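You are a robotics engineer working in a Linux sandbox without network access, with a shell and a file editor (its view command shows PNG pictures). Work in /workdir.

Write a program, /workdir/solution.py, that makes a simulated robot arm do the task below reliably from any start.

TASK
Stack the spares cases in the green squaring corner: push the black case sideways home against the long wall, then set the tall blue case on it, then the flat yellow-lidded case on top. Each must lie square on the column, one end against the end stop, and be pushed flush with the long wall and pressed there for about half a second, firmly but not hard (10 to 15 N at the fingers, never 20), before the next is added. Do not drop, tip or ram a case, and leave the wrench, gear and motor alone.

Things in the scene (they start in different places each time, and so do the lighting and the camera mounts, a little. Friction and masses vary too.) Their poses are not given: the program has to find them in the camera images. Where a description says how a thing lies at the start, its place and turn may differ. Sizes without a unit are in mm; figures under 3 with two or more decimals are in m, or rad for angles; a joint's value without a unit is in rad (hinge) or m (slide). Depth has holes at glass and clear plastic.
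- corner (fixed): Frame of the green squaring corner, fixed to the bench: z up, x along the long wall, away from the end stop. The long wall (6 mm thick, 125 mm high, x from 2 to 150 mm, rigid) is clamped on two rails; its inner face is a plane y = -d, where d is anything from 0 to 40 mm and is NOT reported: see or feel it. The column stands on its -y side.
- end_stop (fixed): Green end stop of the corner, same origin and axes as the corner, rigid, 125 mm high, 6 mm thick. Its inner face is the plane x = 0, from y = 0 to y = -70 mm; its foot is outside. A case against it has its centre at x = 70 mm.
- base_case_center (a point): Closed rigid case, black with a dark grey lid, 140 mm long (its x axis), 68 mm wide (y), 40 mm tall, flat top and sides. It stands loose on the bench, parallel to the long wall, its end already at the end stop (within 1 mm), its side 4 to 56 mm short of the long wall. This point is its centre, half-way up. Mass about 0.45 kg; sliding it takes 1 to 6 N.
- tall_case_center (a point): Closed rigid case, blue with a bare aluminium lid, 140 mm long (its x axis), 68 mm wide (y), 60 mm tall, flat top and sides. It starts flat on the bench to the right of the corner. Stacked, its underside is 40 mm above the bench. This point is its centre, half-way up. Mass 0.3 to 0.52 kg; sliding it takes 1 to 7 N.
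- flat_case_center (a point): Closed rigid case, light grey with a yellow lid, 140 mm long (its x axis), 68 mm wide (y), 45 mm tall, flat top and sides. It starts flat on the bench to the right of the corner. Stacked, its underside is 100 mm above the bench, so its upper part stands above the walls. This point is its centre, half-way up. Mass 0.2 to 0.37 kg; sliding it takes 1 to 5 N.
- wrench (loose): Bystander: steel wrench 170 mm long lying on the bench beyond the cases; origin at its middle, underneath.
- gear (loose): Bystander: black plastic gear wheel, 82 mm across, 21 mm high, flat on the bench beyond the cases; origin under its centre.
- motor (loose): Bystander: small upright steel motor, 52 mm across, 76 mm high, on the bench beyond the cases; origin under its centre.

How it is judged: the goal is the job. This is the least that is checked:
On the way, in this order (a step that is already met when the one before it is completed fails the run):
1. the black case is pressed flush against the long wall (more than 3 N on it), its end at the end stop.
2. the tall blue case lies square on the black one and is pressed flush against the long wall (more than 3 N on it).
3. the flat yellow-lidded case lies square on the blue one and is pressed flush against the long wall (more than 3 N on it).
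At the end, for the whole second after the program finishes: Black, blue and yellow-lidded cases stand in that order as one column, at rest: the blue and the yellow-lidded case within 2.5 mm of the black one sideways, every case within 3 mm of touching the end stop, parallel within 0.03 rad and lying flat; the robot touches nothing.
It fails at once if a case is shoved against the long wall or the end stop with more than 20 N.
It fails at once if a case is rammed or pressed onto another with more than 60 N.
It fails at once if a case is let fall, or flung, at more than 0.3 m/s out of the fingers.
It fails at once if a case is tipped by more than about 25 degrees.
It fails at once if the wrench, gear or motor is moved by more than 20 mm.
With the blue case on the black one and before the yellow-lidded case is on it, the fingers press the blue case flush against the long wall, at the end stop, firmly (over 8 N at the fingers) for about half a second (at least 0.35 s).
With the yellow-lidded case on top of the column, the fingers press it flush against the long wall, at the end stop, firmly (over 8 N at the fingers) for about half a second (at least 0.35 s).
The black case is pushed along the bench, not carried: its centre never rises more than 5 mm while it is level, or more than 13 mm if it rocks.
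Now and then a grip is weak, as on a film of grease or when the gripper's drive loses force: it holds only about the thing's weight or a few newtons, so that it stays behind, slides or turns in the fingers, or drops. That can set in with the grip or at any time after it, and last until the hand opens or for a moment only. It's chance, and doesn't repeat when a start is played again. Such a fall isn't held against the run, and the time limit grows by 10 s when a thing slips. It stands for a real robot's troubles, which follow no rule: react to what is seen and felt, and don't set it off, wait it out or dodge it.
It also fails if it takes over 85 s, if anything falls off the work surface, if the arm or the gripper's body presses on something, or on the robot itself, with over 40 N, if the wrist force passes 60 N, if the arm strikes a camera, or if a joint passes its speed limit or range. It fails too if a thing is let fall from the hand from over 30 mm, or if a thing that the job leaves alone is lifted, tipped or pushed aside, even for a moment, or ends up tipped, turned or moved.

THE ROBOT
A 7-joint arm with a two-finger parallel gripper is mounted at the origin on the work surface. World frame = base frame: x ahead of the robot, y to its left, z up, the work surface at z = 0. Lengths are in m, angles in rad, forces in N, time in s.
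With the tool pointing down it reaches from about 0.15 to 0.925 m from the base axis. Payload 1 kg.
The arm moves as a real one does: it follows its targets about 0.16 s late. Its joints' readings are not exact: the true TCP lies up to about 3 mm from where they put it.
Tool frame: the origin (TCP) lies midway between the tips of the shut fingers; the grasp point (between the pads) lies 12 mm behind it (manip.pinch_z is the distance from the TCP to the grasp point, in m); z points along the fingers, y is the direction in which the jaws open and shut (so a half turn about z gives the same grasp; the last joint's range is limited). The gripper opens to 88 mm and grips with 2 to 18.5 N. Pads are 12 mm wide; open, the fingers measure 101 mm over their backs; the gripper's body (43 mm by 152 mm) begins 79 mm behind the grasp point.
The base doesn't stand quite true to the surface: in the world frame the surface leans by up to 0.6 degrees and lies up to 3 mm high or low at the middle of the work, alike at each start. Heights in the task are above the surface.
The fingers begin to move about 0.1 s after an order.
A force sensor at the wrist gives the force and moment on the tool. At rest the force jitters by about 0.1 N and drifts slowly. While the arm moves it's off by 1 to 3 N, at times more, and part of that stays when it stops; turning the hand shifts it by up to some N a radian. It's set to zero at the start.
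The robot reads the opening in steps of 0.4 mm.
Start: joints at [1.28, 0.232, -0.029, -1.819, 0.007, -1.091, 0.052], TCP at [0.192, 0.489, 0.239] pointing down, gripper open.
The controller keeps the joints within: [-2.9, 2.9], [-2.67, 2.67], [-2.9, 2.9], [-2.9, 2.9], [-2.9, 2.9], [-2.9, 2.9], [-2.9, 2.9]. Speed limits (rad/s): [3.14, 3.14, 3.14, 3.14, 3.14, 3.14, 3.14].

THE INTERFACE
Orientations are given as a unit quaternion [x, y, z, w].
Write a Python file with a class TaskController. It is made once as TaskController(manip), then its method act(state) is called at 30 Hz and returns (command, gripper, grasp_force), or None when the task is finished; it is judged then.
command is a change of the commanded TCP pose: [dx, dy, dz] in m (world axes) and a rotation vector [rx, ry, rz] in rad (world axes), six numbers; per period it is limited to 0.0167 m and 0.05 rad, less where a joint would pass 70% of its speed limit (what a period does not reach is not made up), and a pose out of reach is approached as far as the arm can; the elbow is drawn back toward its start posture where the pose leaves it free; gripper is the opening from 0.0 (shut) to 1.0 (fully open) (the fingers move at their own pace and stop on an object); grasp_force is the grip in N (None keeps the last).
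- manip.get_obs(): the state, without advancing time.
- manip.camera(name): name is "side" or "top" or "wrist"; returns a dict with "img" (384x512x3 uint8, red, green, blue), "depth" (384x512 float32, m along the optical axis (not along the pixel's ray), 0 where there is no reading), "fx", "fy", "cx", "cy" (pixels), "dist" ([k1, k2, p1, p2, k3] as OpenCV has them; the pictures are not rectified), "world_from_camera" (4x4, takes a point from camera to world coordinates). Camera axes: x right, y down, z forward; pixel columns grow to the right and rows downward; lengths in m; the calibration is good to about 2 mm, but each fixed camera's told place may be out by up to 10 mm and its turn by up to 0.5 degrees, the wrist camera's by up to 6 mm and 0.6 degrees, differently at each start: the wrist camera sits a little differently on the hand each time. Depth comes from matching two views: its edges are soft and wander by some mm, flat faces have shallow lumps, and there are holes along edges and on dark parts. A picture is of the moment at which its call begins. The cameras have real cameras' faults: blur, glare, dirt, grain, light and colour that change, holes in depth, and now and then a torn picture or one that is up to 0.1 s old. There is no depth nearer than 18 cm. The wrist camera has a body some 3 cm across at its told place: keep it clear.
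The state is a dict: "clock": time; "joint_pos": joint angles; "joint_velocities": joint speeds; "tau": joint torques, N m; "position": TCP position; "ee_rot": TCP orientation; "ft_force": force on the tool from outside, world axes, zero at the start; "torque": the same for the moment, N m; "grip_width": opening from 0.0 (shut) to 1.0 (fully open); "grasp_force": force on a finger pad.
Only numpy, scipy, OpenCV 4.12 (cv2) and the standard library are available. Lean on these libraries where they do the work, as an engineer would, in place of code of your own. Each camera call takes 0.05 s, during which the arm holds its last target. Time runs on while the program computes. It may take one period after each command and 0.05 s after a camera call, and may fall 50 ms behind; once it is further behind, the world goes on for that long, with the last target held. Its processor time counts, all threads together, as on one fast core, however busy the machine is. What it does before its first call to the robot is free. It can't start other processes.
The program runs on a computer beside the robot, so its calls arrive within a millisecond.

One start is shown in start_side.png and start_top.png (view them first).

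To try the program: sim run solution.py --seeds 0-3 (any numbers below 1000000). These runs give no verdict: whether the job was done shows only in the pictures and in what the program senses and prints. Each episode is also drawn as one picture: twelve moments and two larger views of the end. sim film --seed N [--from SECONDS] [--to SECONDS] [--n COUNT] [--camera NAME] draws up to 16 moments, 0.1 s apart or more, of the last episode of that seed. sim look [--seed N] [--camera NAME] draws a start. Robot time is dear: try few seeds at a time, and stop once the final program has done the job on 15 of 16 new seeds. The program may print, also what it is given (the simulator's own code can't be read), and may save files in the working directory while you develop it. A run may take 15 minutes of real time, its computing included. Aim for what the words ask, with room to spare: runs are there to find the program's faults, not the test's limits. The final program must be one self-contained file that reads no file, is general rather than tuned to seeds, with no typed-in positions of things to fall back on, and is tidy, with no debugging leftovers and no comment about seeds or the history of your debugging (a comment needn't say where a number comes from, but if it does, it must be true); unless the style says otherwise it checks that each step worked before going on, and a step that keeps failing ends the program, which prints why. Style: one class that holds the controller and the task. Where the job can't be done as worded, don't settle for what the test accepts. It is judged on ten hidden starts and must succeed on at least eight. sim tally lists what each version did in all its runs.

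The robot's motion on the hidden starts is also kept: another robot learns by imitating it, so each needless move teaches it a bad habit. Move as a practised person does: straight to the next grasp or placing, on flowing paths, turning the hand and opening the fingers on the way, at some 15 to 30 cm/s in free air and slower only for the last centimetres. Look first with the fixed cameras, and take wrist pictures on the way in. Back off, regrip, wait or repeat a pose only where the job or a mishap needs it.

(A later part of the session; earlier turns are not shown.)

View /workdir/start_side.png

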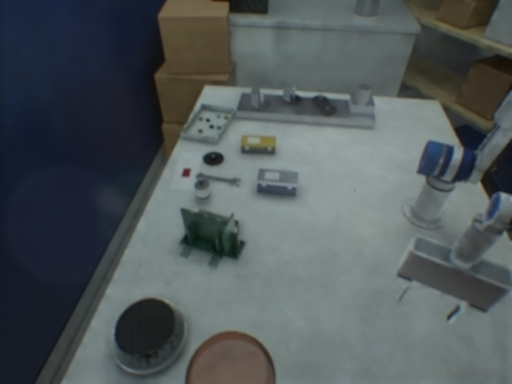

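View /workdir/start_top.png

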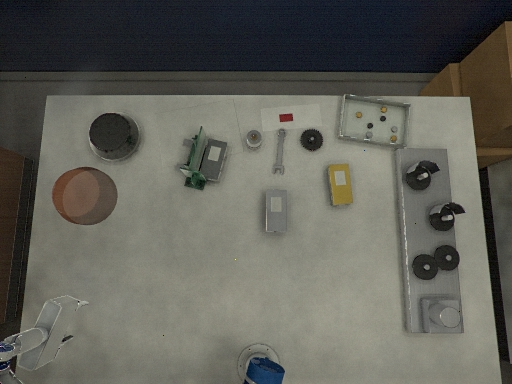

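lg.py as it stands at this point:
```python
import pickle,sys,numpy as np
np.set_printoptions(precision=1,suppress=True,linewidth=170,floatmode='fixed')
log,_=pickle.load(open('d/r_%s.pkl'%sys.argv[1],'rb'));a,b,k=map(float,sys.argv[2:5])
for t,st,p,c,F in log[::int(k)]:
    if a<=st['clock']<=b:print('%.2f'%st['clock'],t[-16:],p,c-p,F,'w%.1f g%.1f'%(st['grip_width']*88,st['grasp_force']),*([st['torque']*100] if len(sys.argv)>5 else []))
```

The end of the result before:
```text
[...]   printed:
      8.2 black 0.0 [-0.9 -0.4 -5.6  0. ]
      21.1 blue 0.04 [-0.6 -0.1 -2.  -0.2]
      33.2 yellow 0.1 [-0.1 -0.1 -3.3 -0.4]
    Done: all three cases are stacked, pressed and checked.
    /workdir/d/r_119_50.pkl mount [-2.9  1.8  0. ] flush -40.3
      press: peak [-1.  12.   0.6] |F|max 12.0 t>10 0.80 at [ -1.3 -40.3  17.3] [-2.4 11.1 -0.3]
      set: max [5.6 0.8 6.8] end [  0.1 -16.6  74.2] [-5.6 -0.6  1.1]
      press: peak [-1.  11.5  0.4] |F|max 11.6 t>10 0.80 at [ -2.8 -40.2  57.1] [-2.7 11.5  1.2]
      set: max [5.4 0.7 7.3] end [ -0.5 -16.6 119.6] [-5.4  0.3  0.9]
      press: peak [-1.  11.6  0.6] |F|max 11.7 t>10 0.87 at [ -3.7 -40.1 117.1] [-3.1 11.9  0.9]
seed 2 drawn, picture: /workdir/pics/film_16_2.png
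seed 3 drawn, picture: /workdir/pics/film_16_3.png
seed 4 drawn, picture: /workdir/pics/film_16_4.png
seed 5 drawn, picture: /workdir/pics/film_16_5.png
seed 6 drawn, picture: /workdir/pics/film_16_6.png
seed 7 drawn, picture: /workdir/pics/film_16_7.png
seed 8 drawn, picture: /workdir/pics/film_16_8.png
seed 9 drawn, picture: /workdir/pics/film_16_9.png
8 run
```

```bash
cd /workdir; python lg.py 132_43 13.6 17.2 3; echo; python lg.py 121_36 9.6 16.4 3 t; cat > t.py <<'E'
import pickle,cv2,numpy as np,v
r=[]
for f in('121_36','131_43'):
    log,sh=pickle.load(open(f'd/r_{f}.pkl','rb'))
    ws=[sh[0][2]]+[c for n,t,c in sh if n=='held'][:3]
    r+=[np.hstack([w['img'][...,::-1] for w in ws]),np.hstack([v.hm(w) for w in ws])]
cv2.imwrite('d/w.png',np.vstack(r))
E
python t.py
```

View /workdir/d/w.png

```text
13.62 stack/carry [  -6.4 -185.0  134.5] [10.0 51.1 -1.5] [-0.6  1.2  3.4] w67.7 g18.5
13.77 stack/carry [   0.1 -150.1  134.2] [ 7.1 39.1 -3.0] [ 0.2 -0.9  5.3] w67.7 g18.5
13.87 stack/carry [   3.7 -131.4  133.4] [ 5.7 39.3 -5.7] [0.3 0.2 6.1] w67.7 g18.5
13.97 stack/carry [   7.1 -110.8  131.4] [ 2.9 34.1 -8.9] [ 0.4 -1.0  3.7] w67.7 g18.5
14.07 stack/carry [  8.9 -92.3 127.6] [  1.1  29.4 -11.0] [-1.0 -0.7  4.2] w67.7 g18.5
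14.17 stack/carry [  9.3 -77.0 122.4] [  0.7  27.8 -11.6] [-1.4 -0.9  3.6] w67.7 g18.5
14.27 stack/carry [  9.6 -62.6 116.4] [  0.4  27.0 -11.4] [ 0.7 -1.3  5.0] w67.7 g18.5
14.37 stack/carry [  9.9 -48.2 110.4] [ -0.2  23.1 -11.3] [-1.0 -0.4  5.0] w67.7 g18.5
14.47 stack/carry [  9.9 -34.9 104.4] [ -0.7  16.2 -11.2] [ 0.5 -0.4  4.7] w67.7 g18.5
14.57 stack/carry [  9.5 -25.0  98.5] [ -1.3   8.4 -11.2] [ 0.8 -1.4  4.2] w67.7 g18.5
14.67 stack/carry [  8.8 -19.3  92.5] [ -1.6   2.8 -10.8] [-0.1 -1.7  4.1] w67.7 g18.5
14.77 stack/carry [  9.1 -16.9  87.6] [-2.6  0.3 -9.8] [ 0.1 -1.3  4.6] w67.7 g18.5
14.87 stack/carry [  8.3 -16.7  82.6] [-2.2  0.1 -7.1] [-0.2 -0.6  5.0] w67.7 g18.5
14.97 ck/set_down/feel [  7.1 -17.0  78.6] [-1.1  0.4 -4.1] [ 0.4  0.3 -0.3] w67.7 g18.5
15.07 ck/set_down/feel [  6.6 -16.9  76.4] [-0.6  0.3 -3.4] [ 0.1 -0.1 -0.4] w67.7 g18.5
15.17 ck/set_down/feel [  6.9 -16.6  75.4] [-0.9  0.0 -3.4] [ 0.5 -0.2 -2.4] w67.7 g18.5
15.27 ck/set_down/feel [  7.4 -16.2  75.1] [-1.3 -0.1  0.2] [ 0.7  0.2 -5.7] w67.7 g18.5
15.37 ck/set_down/feel [  7.4 -16.2  75.1] [-2.9 -0.1  0.7] [-0.0  0.4 -5.4] w67.7 g18.5
15.47 ck/set_down/feel [  7.0 -16.1  75.2] [-3.9 -0.2  0.9] [-0.8 -0.1 -3.5] w67.7 g18.5
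15.57 ck/set_down/feel [  5.2 -16.2  75.3] [-3.5 -0.1  0.9] [-0.5 -0.5 -3.3] w67.7 g18.5
15.67 ck/set_down/feel [  3.1 -16.4  75.5] [-2.8  0.1  0.8] [-1.0 -0.6 -2.5] w67.7 g18.5
15.77 ck/set_down/feel [  1.1 -16.5  75.7] [-2.2  0.2  0.7] [-0.5 -0.7 -2.3] w67.7 g18.5
15.87 ck/set_down/feel [  0.2 -16.5  75.9] [-2.4  0.2  0.5] [-2.7 -0.4 -0.2] w67.7 g18.5
15.97 ck/set_down/feel [ -0.1 -16.6  76.3] [-2.8  0.2 -0.1] [-4.7 -0.0  0.8] w67.7 g18.5
16.07 set_down/release [ -0.1 -16.6  76.9] [-0.0  0.0 -0.2] [-6.2 -0.4  0.9] w67.7 g18.5
16.17 set_down/release [ -1.6 -16.7  77.1] [ 1.6  0.1 -0.4] [ 0.7 -0.2 -4.1] w69.8 g0.0
16.27 stack/set_down [ -1.9 -16.3  77.1] [ 1.7 -0.3  2.5] [ 2.2  0.2 -2.5] w75.2 g0.0
16.37 stack/set_down [ -1.7 -16.0  78.0] [ 1.2 -0.5  9.2] [ 2.3  0.2 -2.7] w75.9 g0.0
16.47 stack/set_down [ -1.7 -15.9  82.0] [ 0.7 -0.7 17.1] [ 2.3  0.9 -2.0] w75.9 g0.0
16.57 lower_fingertips [ -1.7 -15.7  90.3] [ 0.2 -3.8 20.2] [ 2.2  0.9 -2.5] w75.9 g0.0
16.67 lower_fingertips [ -1.5 -16.2 101.6] [ -0.3 -10.8  15.9] [ 2.8 -0.4 -1.3] w75.9 g0.0
16.77 lower_fingertips [ -0.6 -19.4 112.3] [ -1.2 -19.6   7.7] [ 3.4  0.5 -3.1] w73.7 g0.0
16.87 lower_fingertips [ -0.8 -27.9 118.4] [ -1.0 -24.6   1.6] [ 2.6  0.8 -3.0] w58.8 g0.0
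16.97 lower_fingertips [ -1.1 -40.5 120.7] [ -0.7 -21.1  -2.7] [ 1.6  0.1 -2.3] w40.4 g0.0
17.07 lower_fingertips [ -0.8 -53.1 120.9] [ -1.0 -13.0  -7.9] [ 2.3 -1.1 -2.3] w22.0 g0.0
17.17 lower_fingertips [ -0.4 -61.9 118.6] [ -1.4  -4.6 -13.6] [ 3.8  0.9 -2.7] w4.6 g0.0

9.68 stack/pick [  10.5 -468.1   58.9] [ -0.1  -0.1 -17.6] [-0.1  0.0 -0.9] w87.9 g0.0 [ 3.3  3.2 -0.5]
9.78 stack/pick [  10.5 -468.1   49.3] [ -0.1  -0.2 -13.5] [-0.3 -0.0 -0.9] w87.9 g0.0 [ 4.5 -1.1 -0.4]
9.88 stack/pick [  10.3 -468.1   41.5] [ 0.0 -0.2 -8.4] [ 0.8  0.4 -0.8] w87.9 g0.0 [ 3.2  0.1 -1.3]
9.98 stack/pick [  10.3 -468.1   36.5] [ 0.1 -0.1 -3.6] [-0.3  0.5 -0.5] w87.9 g0.0 [ 4.2  0.6 -1.3]
10.08 stack/pick [  10.4 -468.1   34.4] [-0.0 -0.1 -1.4] [ 0.4 -0.5  0.0] w85.8 g0.0 [ 3.9  1.3 -1.0]
10.18 stack/pick [  10.9 -468.6   33.9] [-0.5  0.4 -1.0] [-1.2  0.8 -0.5] w70.9 g0.3 [-14.7 -14.5   2.7]
10.33 stack/carry [  10.8 -468.5   33.9] [-0.4  0.3  3.1] [ 1.4 -0.5 -3.9] w67.7 g18.5 [-3.4 15.1 -2.0]
10.43 stack/carry [  10.5 -468.3   34.0] [-0.1  0.1 13.0] [-0.3 -0.3  3.0] w67.7 g18.5 [ -2.6 -10.6  -0.5]
10.53 stack/carry [   8.1 -467.0   37.4] [ 2.3 -1.2 25.6] [0.1 0.0 4.4] w67.7 g18.5 [ 4.4 -0.3 -1.1]
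10.63 stack/carry [   7.1 -466.8   48.2] [ 3.3 -1.4 34.7] [1.0 0.6 4.6] w67.7 g18.5 [ 3.5  4.6 -0.6]
10.73 stack/carry [   8.8 -467.2   65.9] [ 1.6 -1.0 37.1] [-0.3  1.3  4.4] w67.7 g18.5 [ 3.1  0.4 -0.5]
10.83 stack/carry [   9.6 -467.4   85.4] [ 0.8  4.2 33.9] [-0.7  0.0  4.2] w67.7 g18.5 [ 1.1  2.3 -1.3]
10.93 stack/carry [   9.8 -466.6  104.0] [ 0.6 16.5 25.5] [-0.4 -0.2  3.2] w67.7 g18.5 [-1.8  2.2 -0.5]
11.03 stack/carry [  10.2 -459.5  118.8] [ 0.2 30.6 14.9] [-0.4 -0.3  2.0] w67.7 g18.5 [-3.3  1.2 -0.9]
11.13 stack/carry [  11.1 -445.3  128.8] [-0.8 43.2  5.0] [-0.1 -0.1  1.8] w67.7 g18.5 [-5.3  2.9 -0.1]
11.23 stack/carry [  12.1 -423.8  133.3] [-1.8 48.7  0.4] [0.3 0.1 2.5] w67.7 g18.5 [-0.2  1.3 -2.0]
11.33 stack/carry [  11.5 -397.8  134.3] [-1.3 49.7 -0.6] [1.0 0.6 4.5] w67.7 g18.5 [ 2.4  0.9 -1.0]
11.43 stack/carry [  11.3 -370.9  134.4] [-1.0 49.9 -0.8] [ 0.3 -0.8  4.1] w67.7 g18.5 [ 4.2  1.9 -1.3]
11.53 stack/carry [  11.2 -343.9  134.4] [-1.0 49.9 -0.9] [ 0.1 -1.7  4.3] w67.7 g18.5 [ 3.8 -0.8 -0.5]
11.63 stack/carry [  11.2 -316.9  134.4] [-1.0 49.9 -1.0] [-0.5  0.4  4.8] w67.7 g18.5 [ 4.5  1.0 -2.4]
11.73 stack/carry [  10.9 -290.1  134.4] [-0.8 50.0 -1.0] [ 0.2 -1.7  3.9] w67.7 g18.5 [ 5.0 -1.0 -0.7]
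11.83 stack/carry [  10.0 -263.6  134.5] [ 0.1 50.5 -1.2] [1.1 0.0 3.4] w67.7 g18.5 [ 6.0  2.3 -2.3]
11.93 stack/carry [   9.9 -237.3  134.8] [ 0.2 51.2 -1.6] [0.3 0.1 1.5] w67.7 g18.5 [ 5.6  1.3 -2.5]
12.03 stack/carry [  10.0 -211.0  134.9] [ 0.1 51.9 -1.8] [-0.7  1.0  3.5] w67.7 g18.5 [ 3.9  0.9 -1.0]
12.18 stack/carry [  10.1 -171.2  134.8] [-0.1 38.4 -2.0] [ 0.3 -2.3  2.3] w67.7 g18.5 [18.3  0.9 -2.0]
12.28 stack/carry [   9.8 -151.5  134.6] [ 0.2 41.2 -3.9] [ 0.6 -0.7  3.4] w67.7 g18.5 [ 1.5  4.2 -1.3]
12.38 stack/carry [  10.0 -131.0  133.8] [ 0.0 39.2 -6.8] [-0.8  1.0  1.6] w67.7 g18.5 [ 5.9  2.7 -2.8]
12.48 stack/carry [  10.1 -110.0  131.5] [ -0.1  33.0 -10.0] [ 0.3 -0.7  3.5] w67.7 g18.5 [ 9.8  1.7 -0.4]
12.58 stack/carry [  9.7 -92.1 127.5] [  0.3  28.9 -11.8] [-0.4 -1.5  3.7] w67.7 g18.5 [ 9.1  2.5 -2.0]
12.68 stack/carry [  9.7 -77.0 122.1] [  0.3  27.6 -12.4] [-1.4 -1.7  3.4] w67.7 g18.5 [ 4.1  3.1 -3.3]
12.78 stack/carry [ 10.0 -62.6 116.0] [ -0.0  26.6 -12.1] [-0.7 -0.8  3.1] w67.7 g18.5 [ 5.3  2.7 -2.0]
12.88 stack/carry [ 10.1 -48.4 109.8] [ -0.5  22.1 -11.7] [-0.7 -1.2  3.2] w67.7 g18.5 [ 8.8  0.9 -0.8]
12.98 stack/carry [ 10.0 -35.6 103.6] [ -1.0  15.0 -11.4] [-0.9 -1.0  2.6] w67.7 g18.5 [ 8.6  0.9 -2.7]
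13.08 stack/carry [  9.6 -26.4  97.6] [ -1.5   7.2 -11.3] [-0.0 -1.6  3.1] w67.7 g18.5 [ 8.9 -0.5 -2.0]
13.18 stack/carry [  8.9 -21.4  91.8] [ -1.9   2.2 -10.9] [-0.5 -1.2  3.7] w67.7 g18.5 [7.7 4.8 0.1]
13.28 stack/carry [  9.2 -19.3  86.8] [-2.8  0.1 -9.6] [-0.2 -1.9  3.0] w67.7 g18.5 [ 7.0 -1.4 -0.3]
13.38 stack/carry [  7.9 -19.4  81.7] [-1.8  0.2 -6.4] [ 0.7 -1.4  3.3] w67.7 g18.5 [ 6.1  3.0 -0.4]
13.48 ck/set_down/feel [  6.9 -19.6  78.0] [-0.9  0.4 -3.6] [-0.0  0.3  0.1] w67.7 g18.5 [ 4.5  1.5 -1.9]
13.58 ck/set_down/feel [  6.5 -19.4  76.2] [-0.5  0.2 -3.4] [-0.1  0.1  0.1] w67.7 g18.5 [ 6.5  2.0 -1.9]
13.68 ck/set_down/feel [  6.5 -19.2  74.9] [-0.5  0.0 -3.6] [ 0.2 -0.2 -0.2] w67.7 g18.5 [ 6.7  0.3 -1.9]
13.78 ck/set_down/feel [  6.4 -19.1  73.3] [-0.4 -0.1 -3.5] [-0.0  0.5 -1.1] w67.7 g18.5 [ 1.7  3.2 -1.6]
13.88 ck/set_down/feel [  7.1 -18.9  73.1] [-1.4 -0.1  0.4] [ 0.5  0.7 -6.2] w67.7 g18.5 [ 0.1 17.1 -1.8]
13.98 ck/set_down/feel [  7.1 -18.9  73.0] [-3.0 -0.1  0.9] [-0.1  0.6 -5.5] w67.7 g18.5 [2.8 4.3 1.9]
14.08 ck/set_down/feel [  6.6 -18.8  73.0] [-3.8 -0.1  1.1] [-1.4 -0.4 -2.9] w67.7 g18.5 [  8.4 -14.7  -2.5]
14.18 ck/set_down/feel [  4.5 -18.9  73.1] [-3.0 -0.1  1.1] [-0.8  0.3 -2.3] w67.7 g18.5 [ 9.7 -9.0 -2.6]
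14.28 ck/set_down/feel [  2.3 -19.1  73.1] [-2.2  0.1  1.0] [-0.4  0.5 -0.8] w67.7 g18.5 [ 7.8 -5.9 -2.2]
14.38 ck/set_down/feel [  0.4 -19.3  73.3] [-1.8  0.3  0.8] [-0.3  0.4 -0.9] w67.7 g18.5 [ 6.4 -2.5 -2.8]
14.48 ck/set_down/feel [ -0.3 -19.1  73.9] [-2.3  0.1  0.2] [-1.6  0.8 -1.4] w67.7 g18.5 [ -2.5 -17.7  -2.8]
14.58 ck/set_down/feel [ -1.1 -18.9  74.4] [-2.7 -0.1 -0.3] [-2.0  0.8 -1.7] w67.7 g18.5 [ -7.0 -23.3  -4.1]
14.68 ck/set_down/feel [ -1.9 -18.8  74.8] [-2.9 -0.2 -0.7] [-2.3  0.8 -1.6] w67.7 g18.5 [-12.5 -31.9  -4.6]
14.78 ck/set_down/feel [ -2.9 -18.8  75.0] [-2.9 -0.2 -0.9] [-2.8  1.4 -2.1] w67.7 g18.5 [-18.6 -35.7  -3.2]
14.88 ck/set_down/feel [ -3.9 -18.7  75.2] [-2.8 -0.3 -0.9] [-3.1  1.1 -2.5] w67.7 g18.5 [-21.2 -40.5  -5.8]
14.98 ck/set_down/feel [ -4.9 -18.6  75.2] [-2.6 -0.4 -0.8] [-3.1  1.4 -3.2] w67.7 g18.5 [-24.5 -40.6  -7.3]
15.08 ck/set_down/feel [ -6.0 -18.6  75.3] [-2.4 -0.3 -0.7] [-3.0  1.4 -3.2] w67.7 g18.5 [-17.8 -42.2  -5.9]
15.18 ck/set_down/feel [ -7.0 -18.6  75.3] [-2.2 -0.3 -0.5] [-2.9  1.4 -3.1] w67.7 g18.5 [-16.3 -41.7  -4.7]
15.28 ck/set_down/feel [ -7.5 -18.7  75.3] [-2.3 -0.3 -0.5] [-5.3  0.8 -1.6] w67.7 g18.5 [-22.6 -77.4 -13.6]
15.38 set_down/release [ -7.5 -18.7  75.3] [ 0.0  0.0 -0.0] [-6.7  0.1 -0.1] w67.7 g18.5 [ -17.5 -101.6  -17.6]
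15.48 stack/set_down [ -9.6 -19.0  75.0] [2.0 0.2 0.8] [ 3.2  0.4 -1.4] w73.0 g0.0 [ 3.9  0.3 -1.6]
15.58 stack/set_down [ -9.7 -19.0  75.1] [1.9 0.3 5.2] [ 2.7  0.1 -1.5] w75.5 g0.0 [ 6.0 -1.2 -2.1]
15.68 stack/set_down [-10.0 -19.3  76.4] [ 1.8  0.5 12.9] [ 2.8  0.3 -1.6] w75.9 g0.0 [ 5.7 -0.0 -0.5]
15.78 lower_fingertips [ -9.5 -19.1  82.2] [ 0.7 -0.2 20.0] [ 2.8  0.5 -1.3] w75.9 g0.0 [ 4.6 -0.0 -2.4]
15.88 lower_fingertips [ -9.3 -18.5  92.3] [ 0.1 -5.4 20.3] [ 2.2  0.7 -2.0] w75.9 g0.0 [ 6.4  0.0 -0.6]
15.98 lower_fingertips [ -9.2 -19.2 104.1] [ -0.3 -13.8  14.5] [ 3.2  0.7 -0.9] w75.9 g0.0 [ 6.1  0.6 -3.9]
16.08 lower_fingertips [ -8.4 -23.9 114.1] [ -1.2 -22.6   5.9] [ 3.6  0.6 -1.4] w69.8 g0.0 [ 6.5 -0.3 -2.0]
16.18 lower_fingertips [ -8.6 -33.7 119.3] [ -1.0 -24.7   0.4] [ 4.0 -0.3 -1.6] w52.8 g0.0 [ 5.0  0.5 -1.2]
16.28 lower_fingertips [ -8.9 -46.8 121.0] [ -0.7 -19.2  -4.3] [ 3.4  0.1 -1.6] w34.4 g0.0 [ 1.1  1.0 -1.9]
16.38 lower_fingertips [ -8.6 -58.2 120.4] [ -1.0 -10.7  -9.7] [ 3.5  0.3 -1.4] w15.6 g0.0 [1.0 0.2 0.3]
```

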